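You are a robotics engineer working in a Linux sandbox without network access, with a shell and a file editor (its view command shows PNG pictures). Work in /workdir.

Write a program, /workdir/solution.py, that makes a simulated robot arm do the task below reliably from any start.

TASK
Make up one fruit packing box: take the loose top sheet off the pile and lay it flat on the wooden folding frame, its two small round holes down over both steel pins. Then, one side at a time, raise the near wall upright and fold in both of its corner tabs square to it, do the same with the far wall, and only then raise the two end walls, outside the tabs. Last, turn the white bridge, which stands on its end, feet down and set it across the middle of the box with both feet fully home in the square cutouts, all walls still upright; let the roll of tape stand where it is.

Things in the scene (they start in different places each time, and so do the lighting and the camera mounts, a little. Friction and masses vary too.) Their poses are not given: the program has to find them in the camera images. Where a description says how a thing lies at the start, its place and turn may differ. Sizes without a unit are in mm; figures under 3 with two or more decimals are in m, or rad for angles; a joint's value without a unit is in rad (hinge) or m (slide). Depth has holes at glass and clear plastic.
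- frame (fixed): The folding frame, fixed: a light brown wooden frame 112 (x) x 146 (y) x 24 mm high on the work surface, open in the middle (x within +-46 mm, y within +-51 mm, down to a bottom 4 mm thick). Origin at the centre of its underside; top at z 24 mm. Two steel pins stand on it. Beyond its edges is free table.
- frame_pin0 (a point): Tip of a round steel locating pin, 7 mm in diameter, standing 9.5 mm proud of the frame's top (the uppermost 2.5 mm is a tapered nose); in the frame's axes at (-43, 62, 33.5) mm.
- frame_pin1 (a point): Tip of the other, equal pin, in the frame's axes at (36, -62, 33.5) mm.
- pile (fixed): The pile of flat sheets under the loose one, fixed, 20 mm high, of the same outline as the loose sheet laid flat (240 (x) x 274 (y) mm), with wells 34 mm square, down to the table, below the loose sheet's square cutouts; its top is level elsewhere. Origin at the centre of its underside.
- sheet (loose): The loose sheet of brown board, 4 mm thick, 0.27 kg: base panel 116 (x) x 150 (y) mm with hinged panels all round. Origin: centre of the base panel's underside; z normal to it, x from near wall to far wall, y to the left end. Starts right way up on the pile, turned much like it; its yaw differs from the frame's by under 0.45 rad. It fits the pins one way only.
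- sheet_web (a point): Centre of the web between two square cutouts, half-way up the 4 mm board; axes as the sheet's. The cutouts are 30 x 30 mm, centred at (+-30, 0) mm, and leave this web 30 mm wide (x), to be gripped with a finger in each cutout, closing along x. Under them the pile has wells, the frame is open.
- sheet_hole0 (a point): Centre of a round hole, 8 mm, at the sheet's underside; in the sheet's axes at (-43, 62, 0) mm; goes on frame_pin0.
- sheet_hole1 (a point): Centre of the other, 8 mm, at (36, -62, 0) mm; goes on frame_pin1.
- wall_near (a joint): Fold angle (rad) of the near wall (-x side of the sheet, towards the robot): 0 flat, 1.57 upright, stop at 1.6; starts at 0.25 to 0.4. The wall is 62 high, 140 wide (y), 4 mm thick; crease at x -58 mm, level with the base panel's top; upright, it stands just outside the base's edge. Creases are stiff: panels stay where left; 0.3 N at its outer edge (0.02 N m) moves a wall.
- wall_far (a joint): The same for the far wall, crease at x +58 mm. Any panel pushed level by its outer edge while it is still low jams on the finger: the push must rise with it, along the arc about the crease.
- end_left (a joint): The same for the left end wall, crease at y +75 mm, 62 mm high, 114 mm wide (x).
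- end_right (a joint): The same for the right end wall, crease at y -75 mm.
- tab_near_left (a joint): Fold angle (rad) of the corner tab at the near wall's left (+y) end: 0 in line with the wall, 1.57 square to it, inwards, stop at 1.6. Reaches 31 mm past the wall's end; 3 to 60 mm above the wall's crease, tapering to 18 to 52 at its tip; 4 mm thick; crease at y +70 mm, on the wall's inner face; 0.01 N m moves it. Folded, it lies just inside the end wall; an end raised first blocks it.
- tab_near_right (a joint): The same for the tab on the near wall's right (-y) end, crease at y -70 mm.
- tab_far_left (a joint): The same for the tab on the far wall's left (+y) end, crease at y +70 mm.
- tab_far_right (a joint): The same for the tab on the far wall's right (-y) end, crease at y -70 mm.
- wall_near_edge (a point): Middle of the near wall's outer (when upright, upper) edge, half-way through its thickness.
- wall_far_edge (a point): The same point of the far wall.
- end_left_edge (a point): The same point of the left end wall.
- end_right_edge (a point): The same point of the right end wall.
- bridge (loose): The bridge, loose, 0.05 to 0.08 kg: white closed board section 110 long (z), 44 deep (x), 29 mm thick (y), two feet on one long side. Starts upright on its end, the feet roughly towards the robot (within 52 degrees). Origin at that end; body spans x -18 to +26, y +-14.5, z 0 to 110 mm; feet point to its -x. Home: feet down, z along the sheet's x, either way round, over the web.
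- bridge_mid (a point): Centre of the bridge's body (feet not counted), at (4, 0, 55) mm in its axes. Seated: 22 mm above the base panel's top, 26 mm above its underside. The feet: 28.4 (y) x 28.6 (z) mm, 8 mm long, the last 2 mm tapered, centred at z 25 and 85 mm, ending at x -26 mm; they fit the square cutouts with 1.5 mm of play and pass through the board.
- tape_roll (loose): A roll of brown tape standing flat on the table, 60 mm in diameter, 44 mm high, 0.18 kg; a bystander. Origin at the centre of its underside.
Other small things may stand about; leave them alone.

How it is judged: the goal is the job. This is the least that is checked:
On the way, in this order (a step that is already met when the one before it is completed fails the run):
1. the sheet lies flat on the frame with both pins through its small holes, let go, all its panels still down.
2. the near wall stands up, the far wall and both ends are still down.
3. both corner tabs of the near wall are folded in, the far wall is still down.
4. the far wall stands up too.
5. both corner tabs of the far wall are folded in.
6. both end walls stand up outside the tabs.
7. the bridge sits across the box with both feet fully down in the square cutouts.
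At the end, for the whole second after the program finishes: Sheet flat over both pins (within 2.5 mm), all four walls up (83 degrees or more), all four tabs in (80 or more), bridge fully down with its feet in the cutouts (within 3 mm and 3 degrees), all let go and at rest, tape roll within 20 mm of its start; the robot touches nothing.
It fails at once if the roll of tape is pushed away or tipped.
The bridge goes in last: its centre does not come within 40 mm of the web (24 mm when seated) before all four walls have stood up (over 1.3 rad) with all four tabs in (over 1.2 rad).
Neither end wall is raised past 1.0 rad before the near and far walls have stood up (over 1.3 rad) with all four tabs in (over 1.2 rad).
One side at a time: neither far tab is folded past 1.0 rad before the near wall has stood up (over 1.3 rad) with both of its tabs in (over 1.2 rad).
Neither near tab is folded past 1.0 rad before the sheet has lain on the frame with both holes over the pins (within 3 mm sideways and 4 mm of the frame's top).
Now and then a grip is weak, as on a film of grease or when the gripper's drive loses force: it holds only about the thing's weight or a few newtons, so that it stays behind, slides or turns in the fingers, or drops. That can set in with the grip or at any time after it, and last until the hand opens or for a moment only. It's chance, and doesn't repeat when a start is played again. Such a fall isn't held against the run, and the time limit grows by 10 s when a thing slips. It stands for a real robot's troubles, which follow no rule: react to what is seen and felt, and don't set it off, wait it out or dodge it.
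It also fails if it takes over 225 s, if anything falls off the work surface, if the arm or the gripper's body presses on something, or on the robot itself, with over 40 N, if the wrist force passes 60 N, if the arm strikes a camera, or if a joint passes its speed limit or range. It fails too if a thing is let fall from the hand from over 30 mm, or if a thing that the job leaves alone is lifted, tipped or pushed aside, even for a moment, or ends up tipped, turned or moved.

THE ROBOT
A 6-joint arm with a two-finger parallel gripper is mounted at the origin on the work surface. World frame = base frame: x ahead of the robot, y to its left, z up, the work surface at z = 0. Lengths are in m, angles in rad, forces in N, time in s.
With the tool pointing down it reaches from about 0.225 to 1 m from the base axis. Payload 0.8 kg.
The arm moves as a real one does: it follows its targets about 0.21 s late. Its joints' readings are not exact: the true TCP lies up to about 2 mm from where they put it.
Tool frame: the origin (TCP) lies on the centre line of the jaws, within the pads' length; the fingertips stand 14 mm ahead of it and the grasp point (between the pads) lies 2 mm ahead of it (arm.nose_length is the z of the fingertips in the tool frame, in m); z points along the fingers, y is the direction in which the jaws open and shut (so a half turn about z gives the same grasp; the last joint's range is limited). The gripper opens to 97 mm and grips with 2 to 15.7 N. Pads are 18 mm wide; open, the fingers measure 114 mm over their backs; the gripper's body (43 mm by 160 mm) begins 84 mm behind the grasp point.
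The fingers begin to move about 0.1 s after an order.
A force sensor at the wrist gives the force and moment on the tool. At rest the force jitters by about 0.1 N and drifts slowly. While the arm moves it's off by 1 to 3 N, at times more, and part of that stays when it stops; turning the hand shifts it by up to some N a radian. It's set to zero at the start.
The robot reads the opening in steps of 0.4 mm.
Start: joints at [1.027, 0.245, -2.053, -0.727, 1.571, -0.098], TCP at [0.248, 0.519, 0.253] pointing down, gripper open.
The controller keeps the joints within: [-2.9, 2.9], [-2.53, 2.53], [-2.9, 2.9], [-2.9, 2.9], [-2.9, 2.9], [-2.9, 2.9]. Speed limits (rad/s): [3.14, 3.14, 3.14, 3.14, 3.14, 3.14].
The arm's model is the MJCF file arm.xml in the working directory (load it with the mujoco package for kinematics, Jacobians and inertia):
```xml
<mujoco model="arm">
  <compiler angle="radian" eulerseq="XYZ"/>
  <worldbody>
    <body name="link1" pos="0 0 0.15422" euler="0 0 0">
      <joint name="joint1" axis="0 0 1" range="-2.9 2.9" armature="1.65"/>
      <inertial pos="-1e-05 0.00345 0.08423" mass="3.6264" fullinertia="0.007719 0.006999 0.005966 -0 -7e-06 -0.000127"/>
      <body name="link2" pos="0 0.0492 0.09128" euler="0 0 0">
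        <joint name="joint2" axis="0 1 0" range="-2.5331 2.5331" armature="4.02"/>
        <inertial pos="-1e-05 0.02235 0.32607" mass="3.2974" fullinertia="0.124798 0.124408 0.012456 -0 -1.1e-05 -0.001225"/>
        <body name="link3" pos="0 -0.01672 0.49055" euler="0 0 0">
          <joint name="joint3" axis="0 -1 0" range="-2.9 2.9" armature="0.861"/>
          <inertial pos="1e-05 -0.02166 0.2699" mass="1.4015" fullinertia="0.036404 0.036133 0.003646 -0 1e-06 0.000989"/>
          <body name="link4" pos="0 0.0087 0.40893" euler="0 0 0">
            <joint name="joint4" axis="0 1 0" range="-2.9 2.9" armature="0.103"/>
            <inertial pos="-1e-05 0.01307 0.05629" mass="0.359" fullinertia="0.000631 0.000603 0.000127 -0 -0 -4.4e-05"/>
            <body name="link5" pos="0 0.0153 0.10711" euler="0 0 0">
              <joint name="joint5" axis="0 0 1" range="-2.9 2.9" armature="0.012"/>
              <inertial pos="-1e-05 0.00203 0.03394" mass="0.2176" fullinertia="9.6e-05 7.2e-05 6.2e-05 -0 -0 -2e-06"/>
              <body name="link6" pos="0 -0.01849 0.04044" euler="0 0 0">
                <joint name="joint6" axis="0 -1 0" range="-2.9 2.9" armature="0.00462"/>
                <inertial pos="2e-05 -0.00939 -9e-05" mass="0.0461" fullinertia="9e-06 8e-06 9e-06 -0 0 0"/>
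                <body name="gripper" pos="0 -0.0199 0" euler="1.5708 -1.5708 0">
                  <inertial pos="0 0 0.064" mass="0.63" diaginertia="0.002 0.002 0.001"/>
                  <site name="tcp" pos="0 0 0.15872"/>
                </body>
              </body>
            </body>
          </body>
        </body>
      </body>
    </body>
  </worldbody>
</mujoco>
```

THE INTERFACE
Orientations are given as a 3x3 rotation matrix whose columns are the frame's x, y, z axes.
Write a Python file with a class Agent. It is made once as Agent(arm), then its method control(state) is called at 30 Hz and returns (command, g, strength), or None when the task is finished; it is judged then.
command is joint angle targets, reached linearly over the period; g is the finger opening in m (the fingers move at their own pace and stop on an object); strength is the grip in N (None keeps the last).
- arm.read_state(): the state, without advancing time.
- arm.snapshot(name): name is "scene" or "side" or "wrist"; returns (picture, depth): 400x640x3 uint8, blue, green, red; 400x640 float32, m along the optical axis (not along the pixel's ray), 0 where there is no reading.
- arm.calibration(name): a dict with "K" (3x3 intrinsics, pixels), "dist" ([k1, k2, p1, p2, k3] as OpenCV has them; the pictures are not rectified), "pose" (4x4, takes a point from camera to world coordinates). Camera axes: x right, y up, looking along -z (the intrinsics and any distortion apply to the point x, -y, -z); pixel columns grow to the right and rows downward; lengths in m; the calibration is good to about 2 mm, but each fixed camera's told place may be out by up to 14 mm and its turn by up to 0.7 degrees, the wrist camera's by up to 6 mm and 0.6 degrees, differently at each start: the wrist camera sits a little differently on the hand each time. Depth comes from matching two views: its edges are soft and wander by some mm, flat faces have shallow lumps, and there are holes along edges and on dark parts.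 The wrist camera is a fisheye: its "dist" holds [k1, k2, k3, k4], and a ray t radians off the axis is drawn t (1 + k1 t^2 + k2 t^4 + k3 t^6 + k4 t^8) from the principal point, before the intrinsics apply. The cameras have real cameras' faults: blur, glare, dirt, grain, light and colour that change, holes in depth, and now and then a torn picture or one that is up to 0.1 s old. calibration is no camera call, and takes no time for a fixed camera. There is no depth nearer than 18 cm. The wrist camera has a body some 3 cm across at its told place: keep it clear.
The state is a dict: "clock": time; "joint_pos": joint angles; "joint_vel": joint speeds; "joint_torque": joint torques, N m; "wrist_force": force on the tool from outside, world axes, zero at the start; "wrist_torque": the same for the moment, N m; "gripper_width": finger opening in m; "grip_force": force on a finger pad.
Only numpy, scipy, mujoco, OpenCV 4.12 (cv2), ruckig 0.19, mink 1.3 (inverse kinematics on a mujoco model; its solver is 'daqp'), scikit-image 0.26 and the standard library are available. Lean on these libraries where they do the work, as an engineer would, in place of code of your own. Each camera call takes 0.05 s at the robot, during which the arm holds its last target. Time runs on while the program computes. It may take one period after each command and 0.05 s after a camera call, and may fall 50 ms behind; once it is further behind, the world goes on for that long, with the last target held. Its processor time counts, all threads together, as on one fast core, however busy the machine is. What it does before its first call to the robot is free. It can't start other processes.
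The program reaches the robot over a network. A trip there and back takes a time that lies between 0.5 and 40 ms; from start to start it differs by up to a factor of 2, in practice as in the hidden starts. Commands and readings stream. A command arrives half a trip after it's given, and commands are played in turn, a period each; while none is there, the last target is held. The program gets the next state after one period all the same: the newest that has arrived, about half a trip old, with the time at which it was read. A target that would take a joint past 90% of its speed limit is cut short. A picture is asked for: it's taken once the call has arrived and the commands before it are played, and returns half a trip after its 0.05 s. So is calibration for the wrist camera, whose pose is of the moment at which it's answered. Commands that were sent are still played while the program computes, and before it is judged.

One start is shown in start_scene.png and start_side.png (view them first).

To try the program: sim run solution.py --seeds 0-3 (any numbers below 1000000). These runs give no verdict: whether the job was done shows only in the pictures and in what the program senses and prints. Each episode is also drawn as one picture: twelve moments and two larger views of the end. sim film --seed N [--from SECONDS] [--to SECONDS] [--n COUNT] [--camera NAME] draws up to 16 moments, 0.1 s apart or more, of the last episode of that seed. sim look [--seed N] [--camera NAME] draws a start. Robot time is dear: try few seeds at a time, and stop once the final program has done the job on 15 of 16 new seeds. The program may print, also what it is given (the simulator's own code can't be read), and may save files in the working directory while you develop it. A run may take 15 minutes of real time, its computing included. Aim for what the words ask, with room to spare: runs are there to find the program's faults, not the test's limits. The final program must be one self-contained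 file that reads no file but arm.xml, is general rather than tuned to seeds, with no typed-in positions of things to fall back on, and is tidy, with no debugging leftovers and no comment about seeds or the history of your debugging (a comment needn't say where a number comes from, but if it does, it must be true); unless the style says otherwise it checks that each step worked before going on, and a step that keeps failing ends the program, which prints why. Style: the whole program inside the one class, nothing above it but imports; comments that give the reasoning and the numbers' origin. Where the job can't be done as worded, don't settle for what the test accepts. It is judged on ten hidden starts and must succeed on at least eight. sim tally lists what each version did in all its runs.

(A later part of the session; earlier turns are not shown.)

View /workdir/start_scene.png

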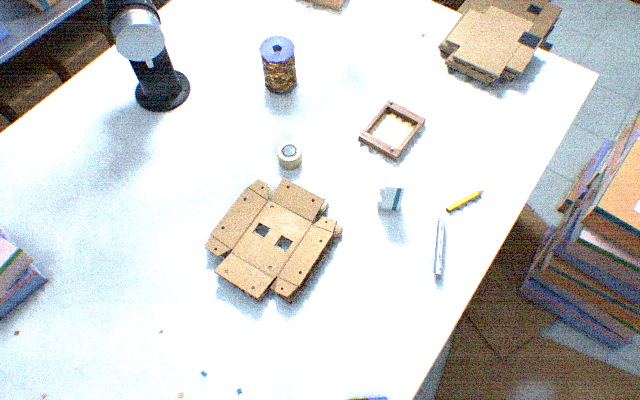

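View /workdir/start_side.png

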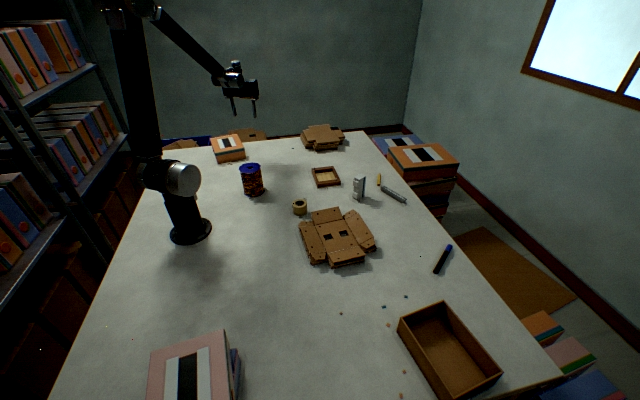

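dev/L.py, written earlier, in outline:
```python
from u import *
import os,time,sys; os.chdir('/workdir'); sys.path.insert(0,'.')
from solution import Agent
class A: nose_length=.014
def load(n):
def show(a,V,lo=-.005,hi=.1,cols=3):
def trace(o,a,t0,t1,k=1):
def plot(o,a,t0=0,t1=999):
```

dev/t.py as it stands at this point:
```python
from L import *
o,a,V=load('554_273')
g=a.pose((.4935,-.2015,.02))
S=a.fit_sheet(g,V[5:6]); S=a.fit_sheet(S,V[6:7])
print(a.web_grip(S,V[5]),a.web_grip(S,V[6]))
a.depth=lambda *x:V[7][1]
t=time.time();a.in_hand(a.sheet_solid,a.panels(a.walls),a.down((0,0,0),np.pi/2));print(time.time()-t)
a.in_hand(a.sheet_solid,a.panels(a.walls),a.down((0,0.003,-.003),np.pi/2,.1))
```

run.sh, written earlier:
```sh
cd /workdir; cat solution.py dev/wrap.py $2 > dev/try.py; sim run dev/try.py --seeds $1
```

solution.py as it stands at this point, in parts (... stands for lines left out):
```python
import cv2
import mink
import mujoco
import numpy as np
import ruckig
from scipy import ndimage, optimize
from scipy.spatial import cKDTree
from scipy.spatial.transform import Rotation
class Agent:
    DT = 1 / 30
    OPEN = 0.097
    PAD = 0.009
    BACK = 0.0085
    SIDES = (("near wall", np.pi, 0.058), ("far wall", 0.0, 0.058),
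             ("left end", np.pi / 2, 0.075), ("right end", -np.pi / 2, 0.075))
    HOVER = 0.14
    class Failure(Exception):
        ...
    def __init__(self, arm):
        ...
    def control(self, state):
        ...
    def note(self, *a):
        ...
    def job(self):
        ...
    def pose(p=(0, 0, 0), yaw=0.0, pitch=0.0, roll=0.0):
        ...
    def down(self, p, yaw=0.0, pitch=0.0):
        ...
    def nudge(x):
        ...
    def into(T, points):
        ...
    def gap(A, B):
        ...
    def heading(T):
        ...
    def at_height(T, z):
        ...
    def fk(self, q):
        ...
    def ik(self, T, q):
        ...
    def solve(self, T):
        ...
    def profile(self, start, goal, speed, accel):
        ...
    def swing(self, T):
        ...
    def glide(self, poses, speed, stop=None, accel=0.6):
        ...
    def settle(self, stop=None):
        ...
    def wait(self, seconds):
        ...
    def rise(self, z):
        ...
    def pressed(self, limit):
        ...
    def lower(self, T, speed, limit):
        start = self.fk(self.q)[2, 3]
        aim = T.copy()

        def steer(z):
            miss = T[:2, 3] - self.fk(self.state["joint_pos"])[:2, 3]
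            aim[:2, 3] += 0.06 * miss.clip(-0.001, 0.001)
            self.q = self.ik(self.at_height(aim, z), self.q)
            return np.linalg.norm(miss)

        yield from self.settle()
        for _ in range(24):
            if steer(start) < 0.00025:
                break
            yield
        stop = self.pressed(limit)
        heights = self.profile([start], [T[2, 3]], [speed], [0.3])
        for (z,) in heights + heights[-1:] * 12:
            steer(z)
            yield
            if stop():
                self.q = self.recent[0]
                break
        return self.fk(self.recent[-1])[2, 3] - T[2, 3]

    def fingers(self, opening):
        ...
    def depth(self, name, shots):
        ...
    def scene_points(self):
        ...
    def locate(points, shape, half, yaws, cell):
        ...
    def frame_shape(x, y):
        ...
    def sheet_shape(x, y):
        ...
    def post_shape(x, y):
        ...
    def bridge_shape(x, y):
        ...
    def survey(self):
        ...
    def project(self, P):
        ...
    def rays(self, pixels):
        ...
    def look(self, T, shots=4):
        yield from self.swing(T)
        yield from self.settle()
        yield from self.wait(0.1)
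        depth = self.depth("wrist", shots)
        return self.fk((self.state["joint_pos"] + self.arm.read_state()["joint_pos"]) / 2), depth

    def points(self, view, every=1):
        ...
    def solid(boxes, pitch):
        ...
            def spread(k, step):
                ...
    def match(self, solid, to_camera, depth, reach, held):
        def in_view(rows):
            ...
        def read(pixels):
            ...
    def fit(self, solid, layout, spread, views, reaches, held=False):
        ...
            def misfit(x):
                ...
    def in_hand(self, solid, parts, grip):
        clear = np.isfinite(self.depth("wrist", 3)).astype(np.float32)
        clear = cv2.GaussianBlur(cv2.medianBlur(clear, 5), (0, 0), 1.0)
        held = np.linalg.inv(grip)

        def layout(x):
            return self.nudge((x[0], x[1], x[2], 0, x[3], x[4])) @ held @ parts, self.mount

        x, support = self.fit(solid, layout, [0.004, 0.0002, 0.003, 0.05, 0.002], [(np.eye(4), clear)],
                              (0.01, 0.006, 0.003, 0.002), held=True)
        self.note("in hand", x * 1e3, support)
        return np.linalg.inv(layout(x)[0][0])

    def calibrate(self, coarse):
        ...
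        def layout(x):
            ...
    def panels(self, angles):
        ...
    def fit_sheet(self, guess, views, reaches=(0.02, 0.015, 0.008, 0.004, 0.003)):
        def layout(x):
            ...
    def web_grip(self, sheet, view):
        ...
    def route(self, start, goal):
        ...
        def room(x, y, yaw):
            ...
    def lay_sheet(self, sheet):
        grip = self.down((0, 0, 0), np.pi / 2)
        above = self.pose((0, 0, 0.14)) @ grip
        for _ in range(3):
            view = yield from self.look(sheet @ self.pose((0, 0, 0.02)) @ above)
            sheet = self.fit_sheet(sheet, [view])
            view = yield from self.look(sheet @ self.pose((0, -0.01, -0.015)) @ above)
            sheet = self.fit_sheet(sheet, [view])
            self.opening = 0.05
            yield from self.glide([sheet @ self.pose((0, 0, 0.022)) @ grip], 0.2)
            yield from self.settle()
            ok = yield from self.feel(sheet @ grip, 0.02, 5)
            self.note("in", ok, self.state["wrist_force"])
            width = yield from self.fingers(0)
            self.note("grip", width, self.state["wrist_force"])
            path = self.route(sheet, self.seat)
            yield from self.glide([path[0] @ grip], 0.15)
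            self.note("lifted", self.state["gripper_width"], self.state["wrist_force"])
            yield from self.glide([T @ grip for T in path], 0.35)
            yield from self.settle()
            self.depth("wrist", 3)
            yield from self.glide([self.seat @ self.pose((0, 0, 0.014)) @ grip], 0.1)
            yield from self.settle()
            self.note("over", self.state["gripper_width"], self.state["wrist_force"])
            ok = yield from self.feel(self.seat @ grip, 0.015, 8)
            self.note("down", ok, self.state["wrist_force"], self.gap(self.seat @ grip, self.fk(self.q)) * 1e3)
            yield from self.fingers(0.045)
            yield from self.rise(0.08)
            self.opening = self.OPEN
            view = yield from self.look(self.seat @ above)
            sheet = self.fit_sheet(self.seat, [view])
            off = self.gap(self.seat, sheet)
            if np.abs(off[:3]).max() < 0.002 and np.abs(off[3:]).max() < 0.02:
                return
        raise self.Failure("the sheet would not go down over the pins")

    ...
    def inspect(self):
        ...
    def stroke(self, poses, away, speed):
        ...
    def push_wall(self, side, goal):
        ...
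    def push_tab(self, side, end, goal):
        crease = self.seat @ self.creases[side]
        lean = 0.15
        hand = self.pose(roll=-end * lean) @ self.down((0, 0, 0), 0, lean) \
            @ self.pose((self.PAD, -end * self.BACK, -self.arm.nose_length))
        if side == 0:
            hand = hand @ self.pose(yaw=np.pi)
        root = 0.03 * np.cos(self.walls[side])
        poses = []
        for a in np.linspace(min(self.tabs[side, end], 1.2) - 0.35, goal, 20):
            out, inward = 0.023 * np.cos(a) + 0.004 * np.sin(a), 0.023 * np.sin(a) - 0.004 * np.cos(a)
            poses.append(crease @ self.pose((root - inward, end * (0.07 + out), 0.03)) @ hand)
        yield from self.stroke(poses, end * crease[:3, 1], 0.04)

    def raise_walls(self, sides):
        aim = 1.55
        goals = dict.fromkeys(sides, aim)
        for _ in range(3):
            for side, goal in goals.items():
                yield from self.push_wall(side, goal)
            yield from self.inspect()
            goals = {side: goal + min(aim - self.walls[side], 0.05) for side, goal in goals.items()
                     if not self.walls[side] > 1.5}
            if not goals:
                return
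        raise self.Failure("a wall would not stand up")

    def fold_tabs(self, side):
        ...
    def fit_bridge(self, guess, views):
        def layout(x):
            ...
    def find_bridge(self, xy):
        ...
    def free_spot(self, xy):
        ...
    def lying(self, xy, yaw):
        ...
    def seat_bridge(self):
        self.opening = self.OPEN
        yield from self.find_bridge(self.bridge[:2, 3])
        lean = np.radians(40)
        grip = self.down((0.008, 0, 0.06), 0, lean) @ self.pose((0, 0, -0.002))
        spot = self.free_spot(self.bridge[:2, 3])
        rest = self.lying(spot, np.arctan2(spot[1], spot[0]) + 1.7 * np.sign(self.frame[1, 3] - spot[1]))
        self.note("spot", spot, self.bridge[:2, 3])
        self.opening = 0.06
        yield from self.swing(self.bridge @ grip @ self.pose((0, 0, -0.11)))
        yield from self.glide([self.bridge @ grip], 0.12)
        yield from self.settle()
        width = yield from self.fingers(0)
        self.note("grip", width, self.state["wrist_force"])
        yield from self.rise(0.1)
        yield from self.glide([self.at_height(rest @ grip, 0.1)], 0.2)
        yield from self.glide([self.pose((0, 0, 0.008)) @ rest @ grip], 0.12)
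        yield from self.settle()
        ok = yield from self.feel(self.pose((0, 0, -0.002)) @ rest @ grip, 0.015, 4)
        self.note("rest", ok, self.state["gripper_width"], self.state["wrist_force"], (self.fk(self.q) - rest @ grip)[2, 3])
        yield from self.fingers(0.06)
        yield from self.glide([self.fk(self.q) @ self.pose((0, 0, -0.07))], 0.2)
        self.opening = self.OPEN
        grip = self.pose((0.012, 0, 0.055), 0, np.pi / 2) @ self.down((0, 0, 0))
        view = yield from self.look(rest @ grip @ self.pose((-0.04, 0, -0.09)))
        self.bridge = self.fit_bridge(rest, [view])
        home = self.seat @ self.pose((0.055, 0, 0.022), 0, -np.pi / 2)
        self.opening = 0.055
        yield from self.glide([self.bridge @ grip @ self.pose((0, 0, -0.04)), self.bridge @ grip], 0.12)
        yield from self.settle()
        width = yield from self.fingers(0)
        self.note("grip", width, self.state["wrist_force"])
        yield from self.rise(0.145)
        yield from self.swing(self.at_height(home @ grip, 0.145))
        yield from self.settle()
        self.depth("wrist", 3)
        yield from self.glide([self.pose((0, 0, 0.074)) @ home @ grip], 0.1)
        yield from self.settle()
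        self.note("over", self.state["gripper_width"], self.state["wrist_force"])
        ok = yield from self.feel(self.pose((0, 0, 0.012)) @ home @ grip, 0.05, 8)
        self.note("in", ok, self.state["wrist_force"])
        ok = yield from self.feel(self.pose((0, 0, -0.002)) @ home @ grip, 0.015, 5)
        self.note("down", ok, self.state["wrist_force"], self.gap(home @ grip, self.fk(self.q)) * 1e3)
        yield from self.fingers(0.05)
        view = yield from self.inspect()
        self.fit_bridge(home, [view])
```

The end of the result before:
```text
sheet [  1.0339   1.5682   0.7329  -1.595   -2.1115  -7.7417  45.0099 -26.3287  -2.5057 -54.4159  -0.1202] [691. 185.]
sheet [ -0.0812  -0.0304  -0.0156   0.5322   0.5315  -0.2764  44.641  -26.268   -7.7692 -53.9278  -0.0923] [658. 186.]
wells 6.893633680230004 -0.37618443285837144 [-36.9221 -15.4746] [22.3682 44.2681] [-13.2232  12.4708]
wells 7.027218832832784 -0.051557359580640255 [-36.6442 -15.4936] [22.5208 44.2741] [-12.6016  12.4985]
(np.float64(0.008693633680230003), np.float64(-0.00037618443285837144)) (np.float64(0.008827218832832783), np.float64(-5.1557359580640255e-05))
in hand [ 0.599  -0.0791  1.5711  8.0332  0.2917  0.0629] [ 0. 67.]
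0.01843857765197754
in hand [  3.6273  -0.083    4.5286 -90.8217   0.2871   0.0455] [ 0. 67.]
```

```bash
cd /workdir; python - <<'E'
s=open('solution.py').read()
def rep(a,b,n=1):
    global s
    assert s.count(a)>=1,a
    s=s.replace(a,b)
i=s.index("            self.opening = 0.05\n            yield from self.glide([sheet @"); j=s.index("            yield from self.fingers(0.045)")
s=s[:i]+'''            x, y = self.web_grip(sheet, view)
            self.opening = 0.05
            enter = sheet @ self.pose((0.4 * x, y, 0)) @ grip
            yield from self.glide([self.pose((0, 0, 0.022)) @ enter], 0.2)
            short = yield from self.lower(enter, 0.025, 5)
            self.note("in", short, self.state["wrist_force"])
            yield from self.glide([sheet @ self.pose((x, y, 0)) @ grip], 0.03)
            yield from self.settle()
            width = yield from self.fingers(0)
            self.note("grip", width, self.state["wrist_force"])
            hold = self.pose((0, y, 0)) @ grip
            path = self.route(sheet @ self.pose((x, 0, 0)), self.seat)
            yield from self.glide([path[0] @ hold], 0.15)
            self.note("lifted", self.state["gripper_width"], self.state["wrist_force"])
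            yield from self.glide([T @ hold for T in path], 0.35)
            yield from self.settle()
            hold = self.in_hand(self.sheet_solid, self.panels(self.walls), hold)
            yield from self.glide([self.seat @ self.pose((0, 0, 0.013)) @ hold], 0.1)
            self.note("over", self.state["gripper_width"], self.state["wrist_force"])
            short = yield from self.lower(self.seat @ hold, 0.015, 6)
            self.note("down", short, self.state["wrist_force"])
'''+s[j:]
rep("""        yield from self.settle()
        ok = yield from self.feel(self.pose((0, 0, -0.002)) @ rest @ grip, 0.015, 4)
        self.note("rest", ok, self.state["gripper_width"], self.state["wrist_force"], (self.fk(self.q) - rest @ grip)[2, 3])
""","""        short = yield from self.lower(self.pose((0, 0, -0.002)) @ rest @ grip, 0.012, 4)
        self.note("rest", short, self.state["gripper_width"], self.state["wrist_force"])
""")
i=s.index('''        self.depth("wrist", 3)
        yield from self.glide([self.pose((0, 0, 0.074))'''); j=s.index("        yield from self.fingers(0.05)\n")
s=s[:i]+'''        grip = self.in_hand(self.bridge_solid, np.eye(4)[None], grip)
        yield from self.glide([self.pose((0, 0, 0.07)) @ home @ grip], 0.1)
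        self.note("over", self.state["gripper_width"], self.state["wrist_force"])
        short = yield from self.lower(self.pose((0, 0, 0.008)) @ home @ grip, 0.04, 5)
        self.note("in", short, self.state["wrist_force"])
        short = yield from self.lower(self.pose((0, 0, -0.001)) @ home @ grip, 0.012, 5)
        self.note("down", short, self.state["wrist_force"])
'''+s[j:]
rep("aim = 1.55","aim = 1.53")
rep("> 1.5}","> 1.49}")
rep("root = 0.03 *","root = 0.024 *"); rep("(0.07 + out), 0.03)","(0.07 + out), 0.024)")
open('solution.py','w').write(s)
E
time bash dev/run.sh 1-2
```

```text
seed 1: ran (108.42 s, 0.61 s of it while the program computed)
  peaks (forces smoothed over 0.04 s; joint_speed as a share of its limit): {'wrist_N': 19.0, 'joint_speed': 0.76}
  printed:
       0.0 survey [0.558 0.278 0.2  ] [ 0.498 -0.197 -0.   ] [0.663 0.008 0.   ] 0.0068547097 0.009886757 0.01477785
      10.6 calibrate [ 3.244  2.348  0.425  1.587 -1.073  5.262  4.715 -1.758 -0.337  1.627  0.34   9.155 -0.102] [275.5  156.75]
      13.5 bridge near [ 0.659 -0.007  0.405] 0.038484864
      13.5 bridge [  0.017   0.37    0.522   4.939   6.313 -55.262   0.075] [66. 33.]
      16.0 sheet [  0.159   1.878   0.801  -1.753  -1.496 -10.484  43.754 -25.092  -1.318 -57.304  -0.089] [694. 183.]
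      17.8 sheet [ -0.071  -0.041  -0.141   1.28   -0.858  -0.166  45.746 -26.958  -6.637 -52.284  -0.037] [657. 180.]
      17.8 wells 6.903756718695333 -0.08960894757024246 [-36.133 -15.581] [22.484 44.37 ] [-12.654  12.475]
      21.3 in -0.00020292815204147469 [ 0.493  0.96  -0.174]
      22.5 grip 0.029631 [-13.209   2.211  12.817]
      22.5 route -0.06000000000000005 0.015
      23.2 lifted 0.029274 [ 1.015  0.087 -2.654]
      25.9 in hand [ 0.696  0.083  0.8   15.603  1.973  0.118] [ 0. 65.]
      26.7 over 0.029274 [-0.302  0.767 -2.217]
      28.6 down 0.0002728214193272842 [ 0.883  0.759 -2.477]
      31.1 sheet [ -0.061   0.096   0.212  -1.807   0.305  -0.884  21.941 -60.404  -5.018 -80.118  -0.163] [681. 229.]
      37.9 inspect [88.685 14.874 17.102 13.231] {(0, -1): 0.5, (0, 1): 2.0}
      48.7 inspect [92.181 14.874 17.193 13.004] {(0, -1): 91.0, (0, 1): 92.9}
      55.8 inspect [92.212 88.149 17.26  13.128] {(0, -1): 90.3, (0, 1): 92.8, (1, -1): 2.3, (1, 1): 1.0}
      66.4 inspect [91.908 88.587 16.85  13.391] {(0, -1): 92.4, (0, 1): 91.2, (1, -1): 89.9, (1, 1): 91.8}
      78.6 inspect [91.976 88.455 88.137 88.626] {(0, -1): 85.5, (0, 1): 84.3, (1, -1): 82.6, (1, 1): 84.9}
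      81.2 bridge near [ 0.659 -0.006  0.39 ] 0.039982174
      81.2 bridge [ -0.142  -0.423   0.603   1.646   6.472 -50.081   0.033] [65. 43.]
      81.2 spot [ 0.689 -0.027] [ 0.659 -0.007]
      85.2 grip 0.028917 [-0.119  0.281  0.123]
      90.1 rest 0.0017874655444955687 0.028917 [-0.689 -0.617  2.028]
      93.2 bridge [  0.438  -0.995  -1.286 -10.914   0.616   0.074   0.082] [162.  83.]
      95.8 grip 0.028917 [0.465 0.685 0.525]
      98.5 in hand [-0.032 -0.258  1.017  1.824 -0.563  0.344] [ 0. 42.]
      99.2 over 0.028917 [-2.586 -1.489 -0.204]
     102.8 in 0.00019692217455345717 [-1.358 -0.418 -0.602]
     104.5 down 0.005956818941081923 [-3.984  0.888  5.175]
     106.8 inspect [91.938 88.376 88.366 88.357] {(0, -1): 86.1, (0, 1): 84.4, (1, -1): 81.8, (1, 1): 85.6}
     106.8 bridge [ 0.041 -1.055 -0.146 -4.814  1.235  1.927  0.122] [161.  71.]
    dev/data/r_554_273.pkl
seed 2: ran (108.83 s, 0.6 s of it while the program computed)
  peaks (forces smoothed over 0.04 s; joint_speed as a share of its limit): {'wrist_N': 16.16, 'joint_speed': 0.76}
  printed:
       0.0 survey [ 0.553 -0.227 -0.1  ] [ 0.498  0.198 -0.3  ] [0.703 0.058 0.   ] 0.0064546913 0.009374443 0.015629113
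      11.1 calibrate [-1.319  4.995  0.226  1.242 -1.827 -0.837  0.194 -3.662 -2.911 -0.628 -4.405 -1.686 -0.026] [277.   146.25]
      13.9 bridge near [ 0.708  0.04  -0.138] 0.0386623
      13.9 bridge [ -0.614   0.256   0.361   1.486   0.343 -37.457  -0.037] [66. 20.]
      16.0 sheet [ 3.702 -0.547  0.409  1.141  0.023 22.402 26.441 -7.546 21.395 73.437  0.071] [695. 208.]
      17.6 sheet [  0.09    0.029  -0.028  -0.301  -0.801  -0.436  27.556 -10.086  21.953  71.765   0.124] [673. 203.]
      17.6 wells -2.2641827942750035 0.7588480017953463 [-43.944 -18.522] [16.258 40.305] [-11.965  13.483]
      21.9 in 0.00023450117842985924 [ 0.193 -0.3    0.089]
      23.4 grip 0.029631 [ 6.039 -0.536 -5.762]
      23.4 route 0.019999999999999907 0.015
      24.0 lifted 0.029274 [ 0.122 -1.166 -2.327]
      26.5 in hand [ 0.287  0.079 -0.098  9.947  0.667  0.01 ] [ 0. 84.]
      27.2 over 0.029274 [ 0.631  0.352 -3.988]
      29.8 down 2.845601308677781e-06 [-2.035  0.603  2.316]
      32.2 sheet [ -0.325   0.378   0.144  -0.277   0.098   0.284  25.929 -10.737  23.379  71.946   0.147] [689. 222.]
      38.9 inspect [88.843 17.719 19.067 22.007] {(0, -1): 1.5, (0, 1): 1.6}
      49.6 inspect [89.606 17.719 19.004 22.009] {(0, -1): 91.4, (0, 1): 90.0}
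      56.6 inspect [89.594 87.702 18.93  22.005] {(0, -1): 91.2, (0, 1): 89.7, (1, -1): 1.7, (1, 1): 1.1}
      67.1 inspect [89.693 87.77  19.098 22.033] {(0, -1): 92.3, (0, 1): 89.7, (1, -1): 90.6, (1, 1): 91.7}
      79.4 inspect [89.617 87.621 88.554 88.45 ] {(0, -1): 88.8, (0, 1): 82.3, (1, -1): 83.1, (1, 1): 87.0}
      82.0 bridge near [ 0.707  0.04  -0.144] 0.03870059
      82.0 bridge [ -0.389   0.164   0.369   1.132   5.272 -44.276   0.006] [66. 24.]
      82.0 spot [0.727 0.01 ] [0.707 0.04 ]
      86.0 grip 0.028917 [-0.549 -0.535  0.046]
      90.9 rest 0.0017792491675994518 0.028917 [-3.202  0.378  3.204]
      94.0 bridge [ 0.123  0.693 -0.676  0.592  1.356 -1.541 -0.125] [162.  46.]
      96.5 grip 0.028917 [-1.229  0.259  0.292]
      99.2 in hand [-0.017  0.011 -0.624 15.168  0.096  0.026] [ 0. 21.]
      99.9 over 0.028917 [-0.779 -0.789 -0.154]
     103.2 in 0.000170651730550489 [-0.847 -0.335 -0.713]
     104.9 down 0.002137096478470886 [-2.58  -2.696  3.218]
     107.3 inspect [89.554 87.652 88.414 88.54 ] {(0, -1): 86.9, (0, 1): 82.0, (1, -1): 82.9, (1, 1): 86.5}
     107.3 bridge [ 0.154  0.609  0.511 -3.66   0.749  0.021 -0.001] [162.  42.]
    dev/data/r_556_-241.pkl
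seed 1 drawn, picture: /workdir/pics/film_12_1.png
seed 2 drawn, picture: /workdir/pics/film_12_2.png
2 run

real	1m28.678s
user	0m0.020s
sys	0m0.010s
```

View /workdir/pics/film_12_1.png

```bash
cd /workdir/dev; cat > t.py <<'E'
from L import *
o,a,V=load('554_273'); show(a,V[-6:],-.005,.11); plot(o,a,17); trace(o,a,21.3,23.0,2); trace(o,a,103,105.2,2)
o,a,V=load('556_-241'); trace(o,a,22,24.0,2);trace(o,a,28,30,2)
E
python t.py
```

View /workdir/dev/a.png

View /workdir/dev/b.png

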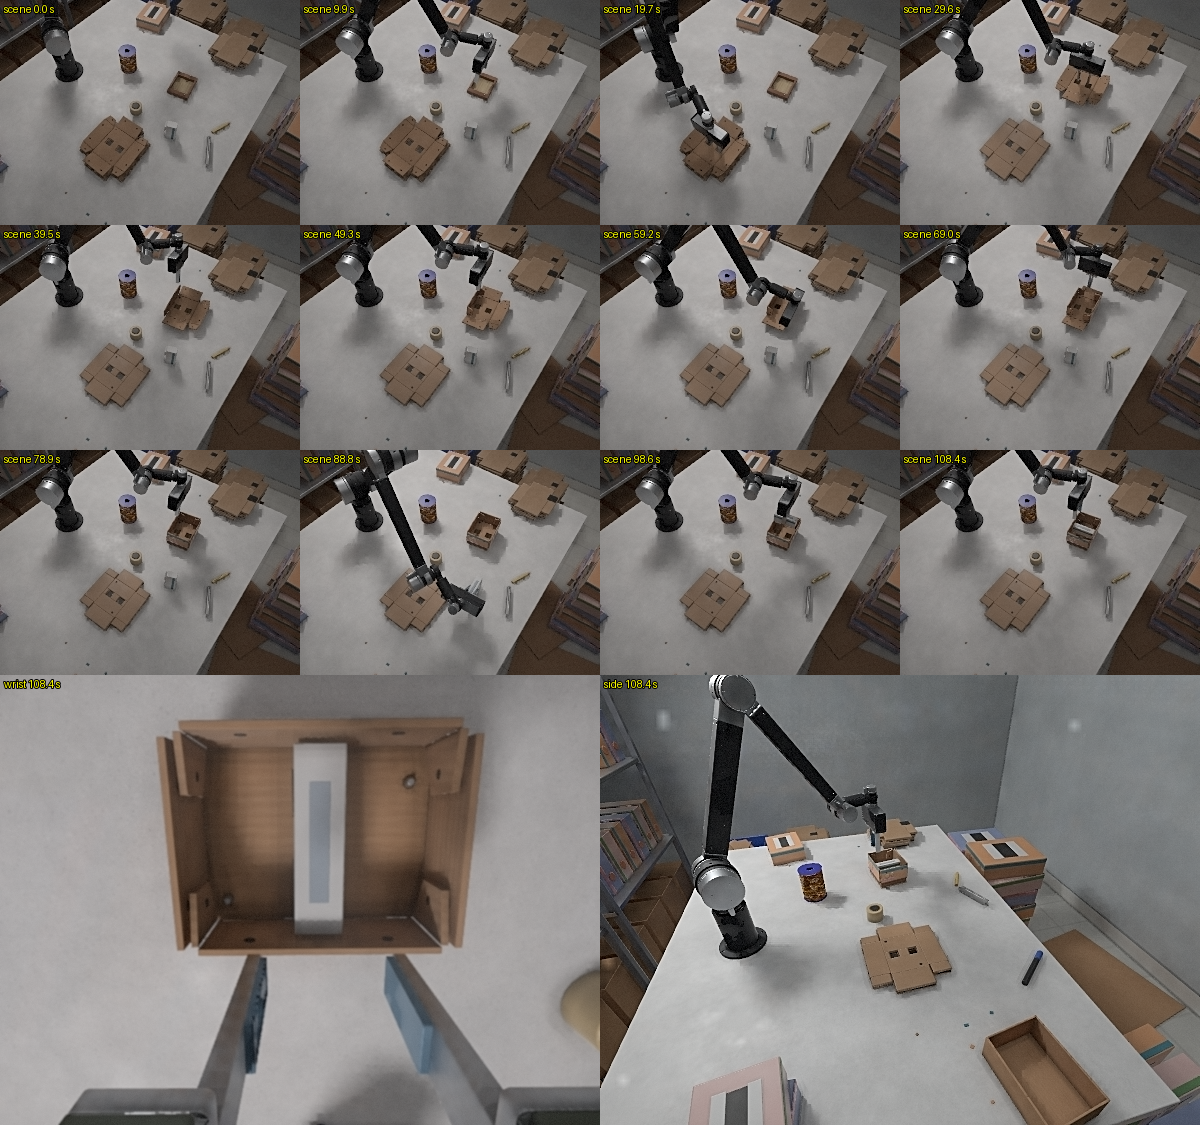

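```text
21.32 [-128.4 -459.1   21.1] [ 0.6  0.7 -0.1] [ 0.01 -0.01 -0.01] 50.0 0.0
21.39 [-128.1 -459.4   21.1] [0.3 0.7 0.1] [ 0. -0.  0.] 50.0 0.0
21.46 [-127.9 -459.6   21.2] [0.3 0.9 0.3] [ 0.   -0.   -0.01] 50.0 0.0
21.52 [-127.2 -460.    21.4] [ 0.2  0.8 -0. ] [ 0.01 -0.   -0.01] 50.0 0.0
21.59 [-126.1 -460.5   21.6] [0.5 0.5 0.2] [ 0.01 -0.01 -0.01] 50.0 0.0
21.66 [-125.1 -460.4   21.5] [0.6 0.9 0.3] [ 0.   -0.01 -0.  ] 50.0 0.0
21.73 [-124.4 -460.3   21.4] [0.5 0.2 0.6] [-0.   -0.01 -0.01] 50.0 0.0
21.79 [-124.1 -460.1   21.3] [0.8 1.  0.1] [ 0.01 -0.01 -0.01] 50.0 0.0
21.86 [-123.9 -459.9   21.2] [0.5 0.9 0.4] [ 0.01 -0.01 -0.  ] 50.0 0.0
21.93 [-123.8 -459.9   21.2] [ 0.5  0.6 -0.1] [ 0. -0. -0.] 50.0 0.0
21.99 [-123.8 -459.8   21.2] [0.4 0.6 0.1] [ 0.   -0.01 -0.01] 50.0 0.0
22.06 [-123.8 -459.8   21.2] [ 0.4  0.7 -0.1] [ 0.02 -0.   -0.01] 50.0 0.0
22.12 [-123.8 -459.7   21.1] [ 0.5  0.7 -0.1] [-0. -0.  0.] 50.0 0.0
22.19 [-123.8 -459.7   21.1] [0.6 0.8 0. ] [-0.   -0.01 -0.01] 48.2 0.0
22.26 [-124.  -459.6   21. ] [-1.1  1.1  1.1] [ 0.03  0.38 -0.  ] 40.7 1.0
22.32 [-124.2 -459.6   20.9] [-7.1  3.3  8. ] [0.62 1.98 0.03] 31.8 6.1
22.39 [-125.1 -459.7   20.6] [-13.1   2.3  12.7] [0.3  2.65 0.09] 29.6 15.7
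22.46 [-125.1 -459.7   20.6] [-13.1   2.1  12.7] [0.28 2.66 0.09] 29.6 15.7
22.52 [-125.1 -459.7   20.6] [-13.3   2.1  12.7] [0.27 2.67 0.09] 29.6 15.7
22.59 [-125.1 -459.7   20.6] [-13.2   2.2  12.8] [0.27 2.65 0.09] 29.6 15.7
22.66 [-125.1 -459.7   20.6] [-13.2   2.2  12.7] [0.27 2.66 0.09] 29.6 15.7
22.73 [-125.1 -459.7   20.6] [-12.8   1.9  13.3] [0.24 2.6  0.1 ] 29.6 15.7
22.79 [-125.1 -459.7   20.6] [-7.7 -0.5 11.2] [-0.23  1.64  0.11] 29.6 15.7
22.86 [-125.4 -458.3   21. ] [ 1.8  2.4 -3.1] [ 0.15 -0.07 -0.  ] 29.3 15.7
22.93 [-125.6 -458.1   24.8] [ 0.8  1.  -2.9] [-0.02  0.01 -0.01] 29.3 15.7
22.99 [-125.1 -458.6   32.2] [ 1.1  0.7 -2.6] [-0.04  0.13  0.  ] 29.3 15.7
103.02 [-0.2  0.5 67.1] [-1.7  0.1 -0.7] [ 0.    0.01 -0.01] 28.9 15.7
103.08 [-0.2  0.7 67. ] [-1.3 -0.2 -0.2] [-0.    0.01 -0.  ] 28.9 15.7
103.15 [-0.3  0.8 67. ] [-1.6 -0.  -0.6] [ 0.  0. -0.] 28.9 15.7
103.22 [-0.3  0.8 67. ] [-1.6 -0.1 -0.5] [-0.    0.01 -0.01] 28.9 15.7
103.28 [-0.3  0.8 67. ] [-1.4 -0.1 -0.5] [0. 0. 0.] 28.9 15.7
103.35 [-0.3  0.8 67. ] [-1.4 -0.3 -0.5] [ 0.    0.01 -0.01] 28.9 15.7
103.42 [-0.3  0.8 67. ] [-1.5 -0.  -0.5] [ 0. -0. -0.] 28.9 15.7
103.48 [-0.3  0.8 67. ] [-1.4  0.  -0.5] [-0.    0.01 -0.  ] 28.9 15.7
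103.55 [-0.3  0.8 67. ] [-1.4 -0.1 -0.5] [ 0.01  0.01 -0.01] 28.9 15.7
103.62 [-0.3  0.8 67. ] [-1.5 -0.2 -0.6] [-0.    0.   -0.01] 28.9 15.7
103.68 [-0.3  0.8 67. ] [-1.6 -0.2 -0.5] [ 0.    0.   -0.01] 28.9 15.7
103.75 [-0.3  0.8 67. ] [-1.7 -0.3 -0.5] [-0.01  0.01 -0.01] 28.9 15.7
103.82 [-0.3  0.8 67. ] [-1.6  0.  -0.5] [ 0.01  0.01 -0.01] 28.9 15.7
103.88 [-0.1  0.3 67. ] [-1.8  0.  -0.5] [ 0.    0.   -0.01] 28.9 15.7
103.95 [ 0.  -0.2 67. ] [-1.8  0.  -0.9] [-0.    0.01 -0.01] 28.9 15.7
104.02 [ 0.2 -0.7 67. ] [-1.3 -0.2 -0.9] [-0.01  0.   -0.01] 28.9 15.7
104.08 [ 0.4 -1.1 67.1] [-1.3  0.1 -0.5] [ 0.  0. -0.] 28.9 15.7
104.15 [ 0.6 -1.4 66.8] [-1.6  0.  -0.2] [-0.01 -0.01 -0.01] 28.9 15.7
104.22 [ 0.6 -1.6 66. ] [-1.1  0.1 -0.5] [-0.  0. -0.] 28.9 15.7
104.28 [ 0.6 -1.5 65.3] [-2.   0.7  0.1] [ 0.06  0.03 -0.02] 28.9 15.7
104.35 [ 0.7 -1.3 64.7] [-1.9  0.5  1.4] [ 0.18  0.09 -0.02] 28.9 15.7
104.42 [ 0.8 -1.2 64.2] [-2.2  1.3  2.8] [ 0.28  0.24 -0.04] 28.9 15.7
104.48 [ 0.9 -1.1 63.8] [-4.5  0.9  5.2] [0.18 0.68 0.  ] 28.9 15.7
104.55 [ 0.7 -1.2 62.7] [-1.9  1.8  0.1] [ 0.36  0.03 -0.03] 28.9 15.7
104.62 [ 0.5 -1.5 62.2] [-1.2 -0.8  0.3] [-0.07 -0.03 -0.  ] 30.7 0.0
104.68 [ 0.5 -1.4 62.2] [-1.6 -0.2  0.2] [ 0.01  0.01 -0.01] 38.2 0.0
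104.75 [ 0.5 -1.4 62.2] [-1.4  0.1  0.4] [ 0.01  0.01 -0.01] 46.4 0.0
104.82 [ 0.2 -1.5 61.9] [-1.8 -0.1 -0.2] [-0.    0.01 -0.01] 49.3 0.0
104.88 [-0.  -1.5 61.8] [-1.8 -0.2 -0. ] [-0.    0.   -0.01] 49.6 0.0
104.95 [-0.1 -1.5 61.7] [-1.4 -0.3 -0.1] [ 0.01  0.   -0.  ] 50.0 0.0
105.02 [-0.2 -1.6 61.7] [-1.7 -0.2  0.1] [-0.   -0.   -0.01] 50.0 0.0
105.08 [-0.3 -1.6 61.6] [-1.6  0.2 -0. ] [-0.    0.   -0.01] 50.0 0.0
105.15 [-0.2 -1.6 62.2] [-1.7 -0.2  0.3] [ 0.   -0.   -0.01] 50.0 0.0
22.02 [-115.6  412.    20. ] [ 0.2 -0.5  0. ] [-0.  0. -0.] 50.0 0.0
22.08 [-115.5  412.1   20.1] [ 0.4 -0.2  0.1] [0.   0.01 0.  ] 50.0 0.0
22.15 [-115.3  412.2   20.3] [ 0.  -0.1  0.6] [ 0.  0. -0.] 50.0 0.0
22.22 [-115.1  412.2   20.5] [0.3 0.1 0.2] [-0.   -0.    0.01] 50.0 0.0
22.28 [-114.9  412.3   20.6] [-0.   0.   0.3] [-0.01  0.    0.01] 50.0 0.0
22.35 [-114.9  412.3   20.6] [0.1 0.1 0.1] [-0.    0.    0.01] 50.0 0.0
22.42 [-115.1  412.2   20.6] [ 0.2 -0.2  0.3] [ 0.01 -0.01  0.  ] 50.0 0.0
22.48 [-116.1  412.    20.2] [ 0.1 -0.1 -0.3] [-0.   -0.    0.01] 50.0 0.0
22.55 [-117.   412.    19.9] [ 0.2 -0.1 -0.2] [-0.   -0.   -0.01] 50.0 0.0
22.62 [-117.6  412.    19.8] [ 0.1 -0.4  0.2] [-0. -0. -0.] 50.0 0.0
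22.68 [-117.9  412.1   19.7] [0.  0.1 0.1] [ 0.  0. -0.] 50.0 0.0
22.75 [-118.2  412.1   19.6] [-0.1 -0.1  0.1] [-0.   -0.   -0.01] 50.0 0.0
22.82 [-118.3  412.1   19.5] [ 0.2 -0.1  0.3] [ 0.   -0.01 -0.  ] 50.0 0.0
22.88 [-118.4  412.1   19.5] [ 0.  -0.1  0.1] [ 0.   -0.01  0.  ] 50.0 0.0
22.95 [-118.5  412.1   19.5] [0.2 0.1 0. ] [ 0. -0.  0.] 50.0 0.0
23.02 [-118.6  412.1   19.5] [0.1 0.1 0.3] [-0.01  0.01  0.  ] 50.0 0.0
23.08 [-118.6  412.1   19.4] [ 0.1  0.1 -0. ] [-0.01  0.   -0.  ] 46.8 0.0
23.15 [-118.5  412.1   19.5] [-0.  -0.1  0.3] [-0. -0.  0.] 38.6 0.0
23.22 [-118.3  412.1   19.6] [ 6.   0.8 -6.1] [ 0.12 -1.23  0.11] 29.6 15.9
23.28 [-118.2  412.1   19.6] [ 6.  -0.6 -5.7] [-0.08 -1.06  0.05] 29.6 15.7
23.35 [-118.2  412.1   19.6] [ 6.  -0.5 -5.8] [-0.08 -1.05  0.05] 29.6 15.7
23.42 [-118.2  412.1   19.6] [ 6.  -0.5 -5.9] [-0.08 -1.06  0.06] 29.6 15.7
23.48 [-118.2  412.1   19.7] [ 6.  -0.6 -5.8] [-0.09 -1.06  0.05] 29.6 15.7
23.55 [-118.2  412.1   19.6] [ 6.  -0.6 -5.9] [-0.08 -1.06  0.06] 29.6 15.7
23.62 [-118.2  412.1   19.6] [ 6.6 -0.5 -6.1] [-0.06 -1.14  0.05] 29.6 15.7
23.68 [-118.4  411.5   20.4] [ 12.   -1.8 -11.3] [-0.29 -2.03  0.08] 29.6 15.7
23.75 [-118.4  410.9   23.8] [ 11.9  -2.4 -10.8] [-0.56 -1.93  0.06] 29.6 15.7
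23.82 [-118.4  411.2   29.8] [ 6.1 -2.1 -6. ] [-0.3  -1.07  0.03] 29.6 15.7
23.88 [-119.2  411.6   36.8] [-0.   0.4 -3.3] [ 0.02  0.02 -0.  ] 29.3 15.7
23.95 [-119.6  411.5   44.3] [-0.8 -1.6 -2.6] [-0.03  0.01  0.01] 29.3 15.7
28.02 [ 0.9 -1.1 37.6] [ 0.1  0.1 -2.6] [0.01 0.   0.  ] 29.3 15.7
28.08 [ 0.9 -1.1 37.6] [ 0.1  0.1 -2.5] [ 0.01 -0.01  0.  ] 29.3 15.7
28.15 [ 0.5 -0.8 37.4] [-0.1 -0.2 -2.7] [0.02 0.   0.01] 29.3 15.7
28.22 [ 0.1 -0.3 37.1] [ 0.2 -0.4 -2.4] [ 0.01  0.01 -0.01] 29.3 15.7
28.28 [-0.   0.2 37. ] [-0.1 -0.2 -2.5] [ 0. -0. -0.] 29.3 15.7
28.35 [-0.1  0.5 36.9] [ 0.1 -0.1 -2.3] [ 0.01 -0.01  0.01] 29.3 15.7
28.42 [-0.2  0.7 36.8] [ 0.1  0.  -2.4] [ 0.01 -0.    0.  ] 29.3 15.7
28.48 [-0.2  0.8 36.9] [ 0.3  0.4 -2.4] [0. 0. 0.] 29.3 15.7
28.55 [-0.1  0.8 36.9] [ 0.1  0.1 -2.2] [ 0.02  0.   -0.  ] 29.3 15.7
28.62 [-0.1  0.8 36.4] [ 0.6 -0.  -2.8] [0. 0. 0.] 29.3 15.7
28.68 [-0.2  0.9 35.5] [ 0.9  0.  -2.7] [0.01 0.   0.  ] 29.3 15.7
28.75 [-0.3  0.9 34.5] [ 0.3  0.3 -2.6] [ 0. -0. -0.] 29.3 15.7
28.82 [-0.4  0.9 33.5] [ 0.5  0.2 -2.3] [0.01 0.   0.01] 29.3 15.7
28.88 [-0.4  1.  32.5] [ 0.1  0.5 -2.8] [ 0.01  0.   -0.01] 29.3 15.7
28.95 [-0.5  1.  31.4] [ 0.   0.1 -2.6] [ 0.01 -0.    0.01] 29.3 15.7
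29.02 [-0.5  1.  30.4] [ 0.2  0.1 -2.8] [-0.01 -0.01  0.01] 29.3 15.7
29.08 [-0.6  1.  29.4] [ 0.7 -0.7 -2.6] [-0.05 -0.06  0.01] 29.3 15.7
29.15 [-0.6  1.  28.5] [ 0.8 -0.6 -1.9] [-0.09 -0.12  0.02] 29.3 15.7
29.22 [-0.6  1.  27.5] [ 1.1 -1.3 -1.4] [-0.14 -0.18  0.02] 29.3 15.7
29.28 [-0.6  1.  26.5] [ 1.2 -0.8 -1.8] [-0.18 -0.26  0.03] 29.3 15.7
29.35 [-0.7  1.  25.6] [ 1.9 -1.3 -1.1] [-0.25 -0.35  0.03] 29.3 15.7
29.42 [-0.7  0.9 24.8] [ 2.7 -1.8 -0.8] [-0.31 -0.45  0.03] 29.3 15.7
29.48 [-0.7  1.  24.3] [ 3.1 -2.1  0. ] [-0.34 -0.51  0.04] 29.3 15.7
29.55 [-0.7  0.9 24. ] [ 2.1 -1.3 -0.5] [-0.23 -0.34  0.03] 29.3 15.7
29.62 [-0.6  0.9 23.9] [-0.6 -0.2  2.9] [-0.02  0.1   0.02] 29.3 15.7
29.68 [-0.6  0.9 23.9] [-1.5  0.3  2.9] [0.04 0.2  0.03] 29.3 15.7
29.75 [-0.6  0.9 23.9] [-2.   0.6  2.3] [0.1  0.32 0.03] 29.3 15.7
29.82 [-0.5  0.9 23.8] [-4.9  2.2  7.3] [0.36 0.84 0.02] 29.3 15.7
29.88 [-0.5  0.9 23.8] [-1.2  0.   0.7] [ 0.04  0.19 -0.  ] 30.0 0.6
29.95 [ 0.1  0.7 23.7] [-0.5 -0.5  0.1] [-0. -0. -0.] 36.4 0.0
```

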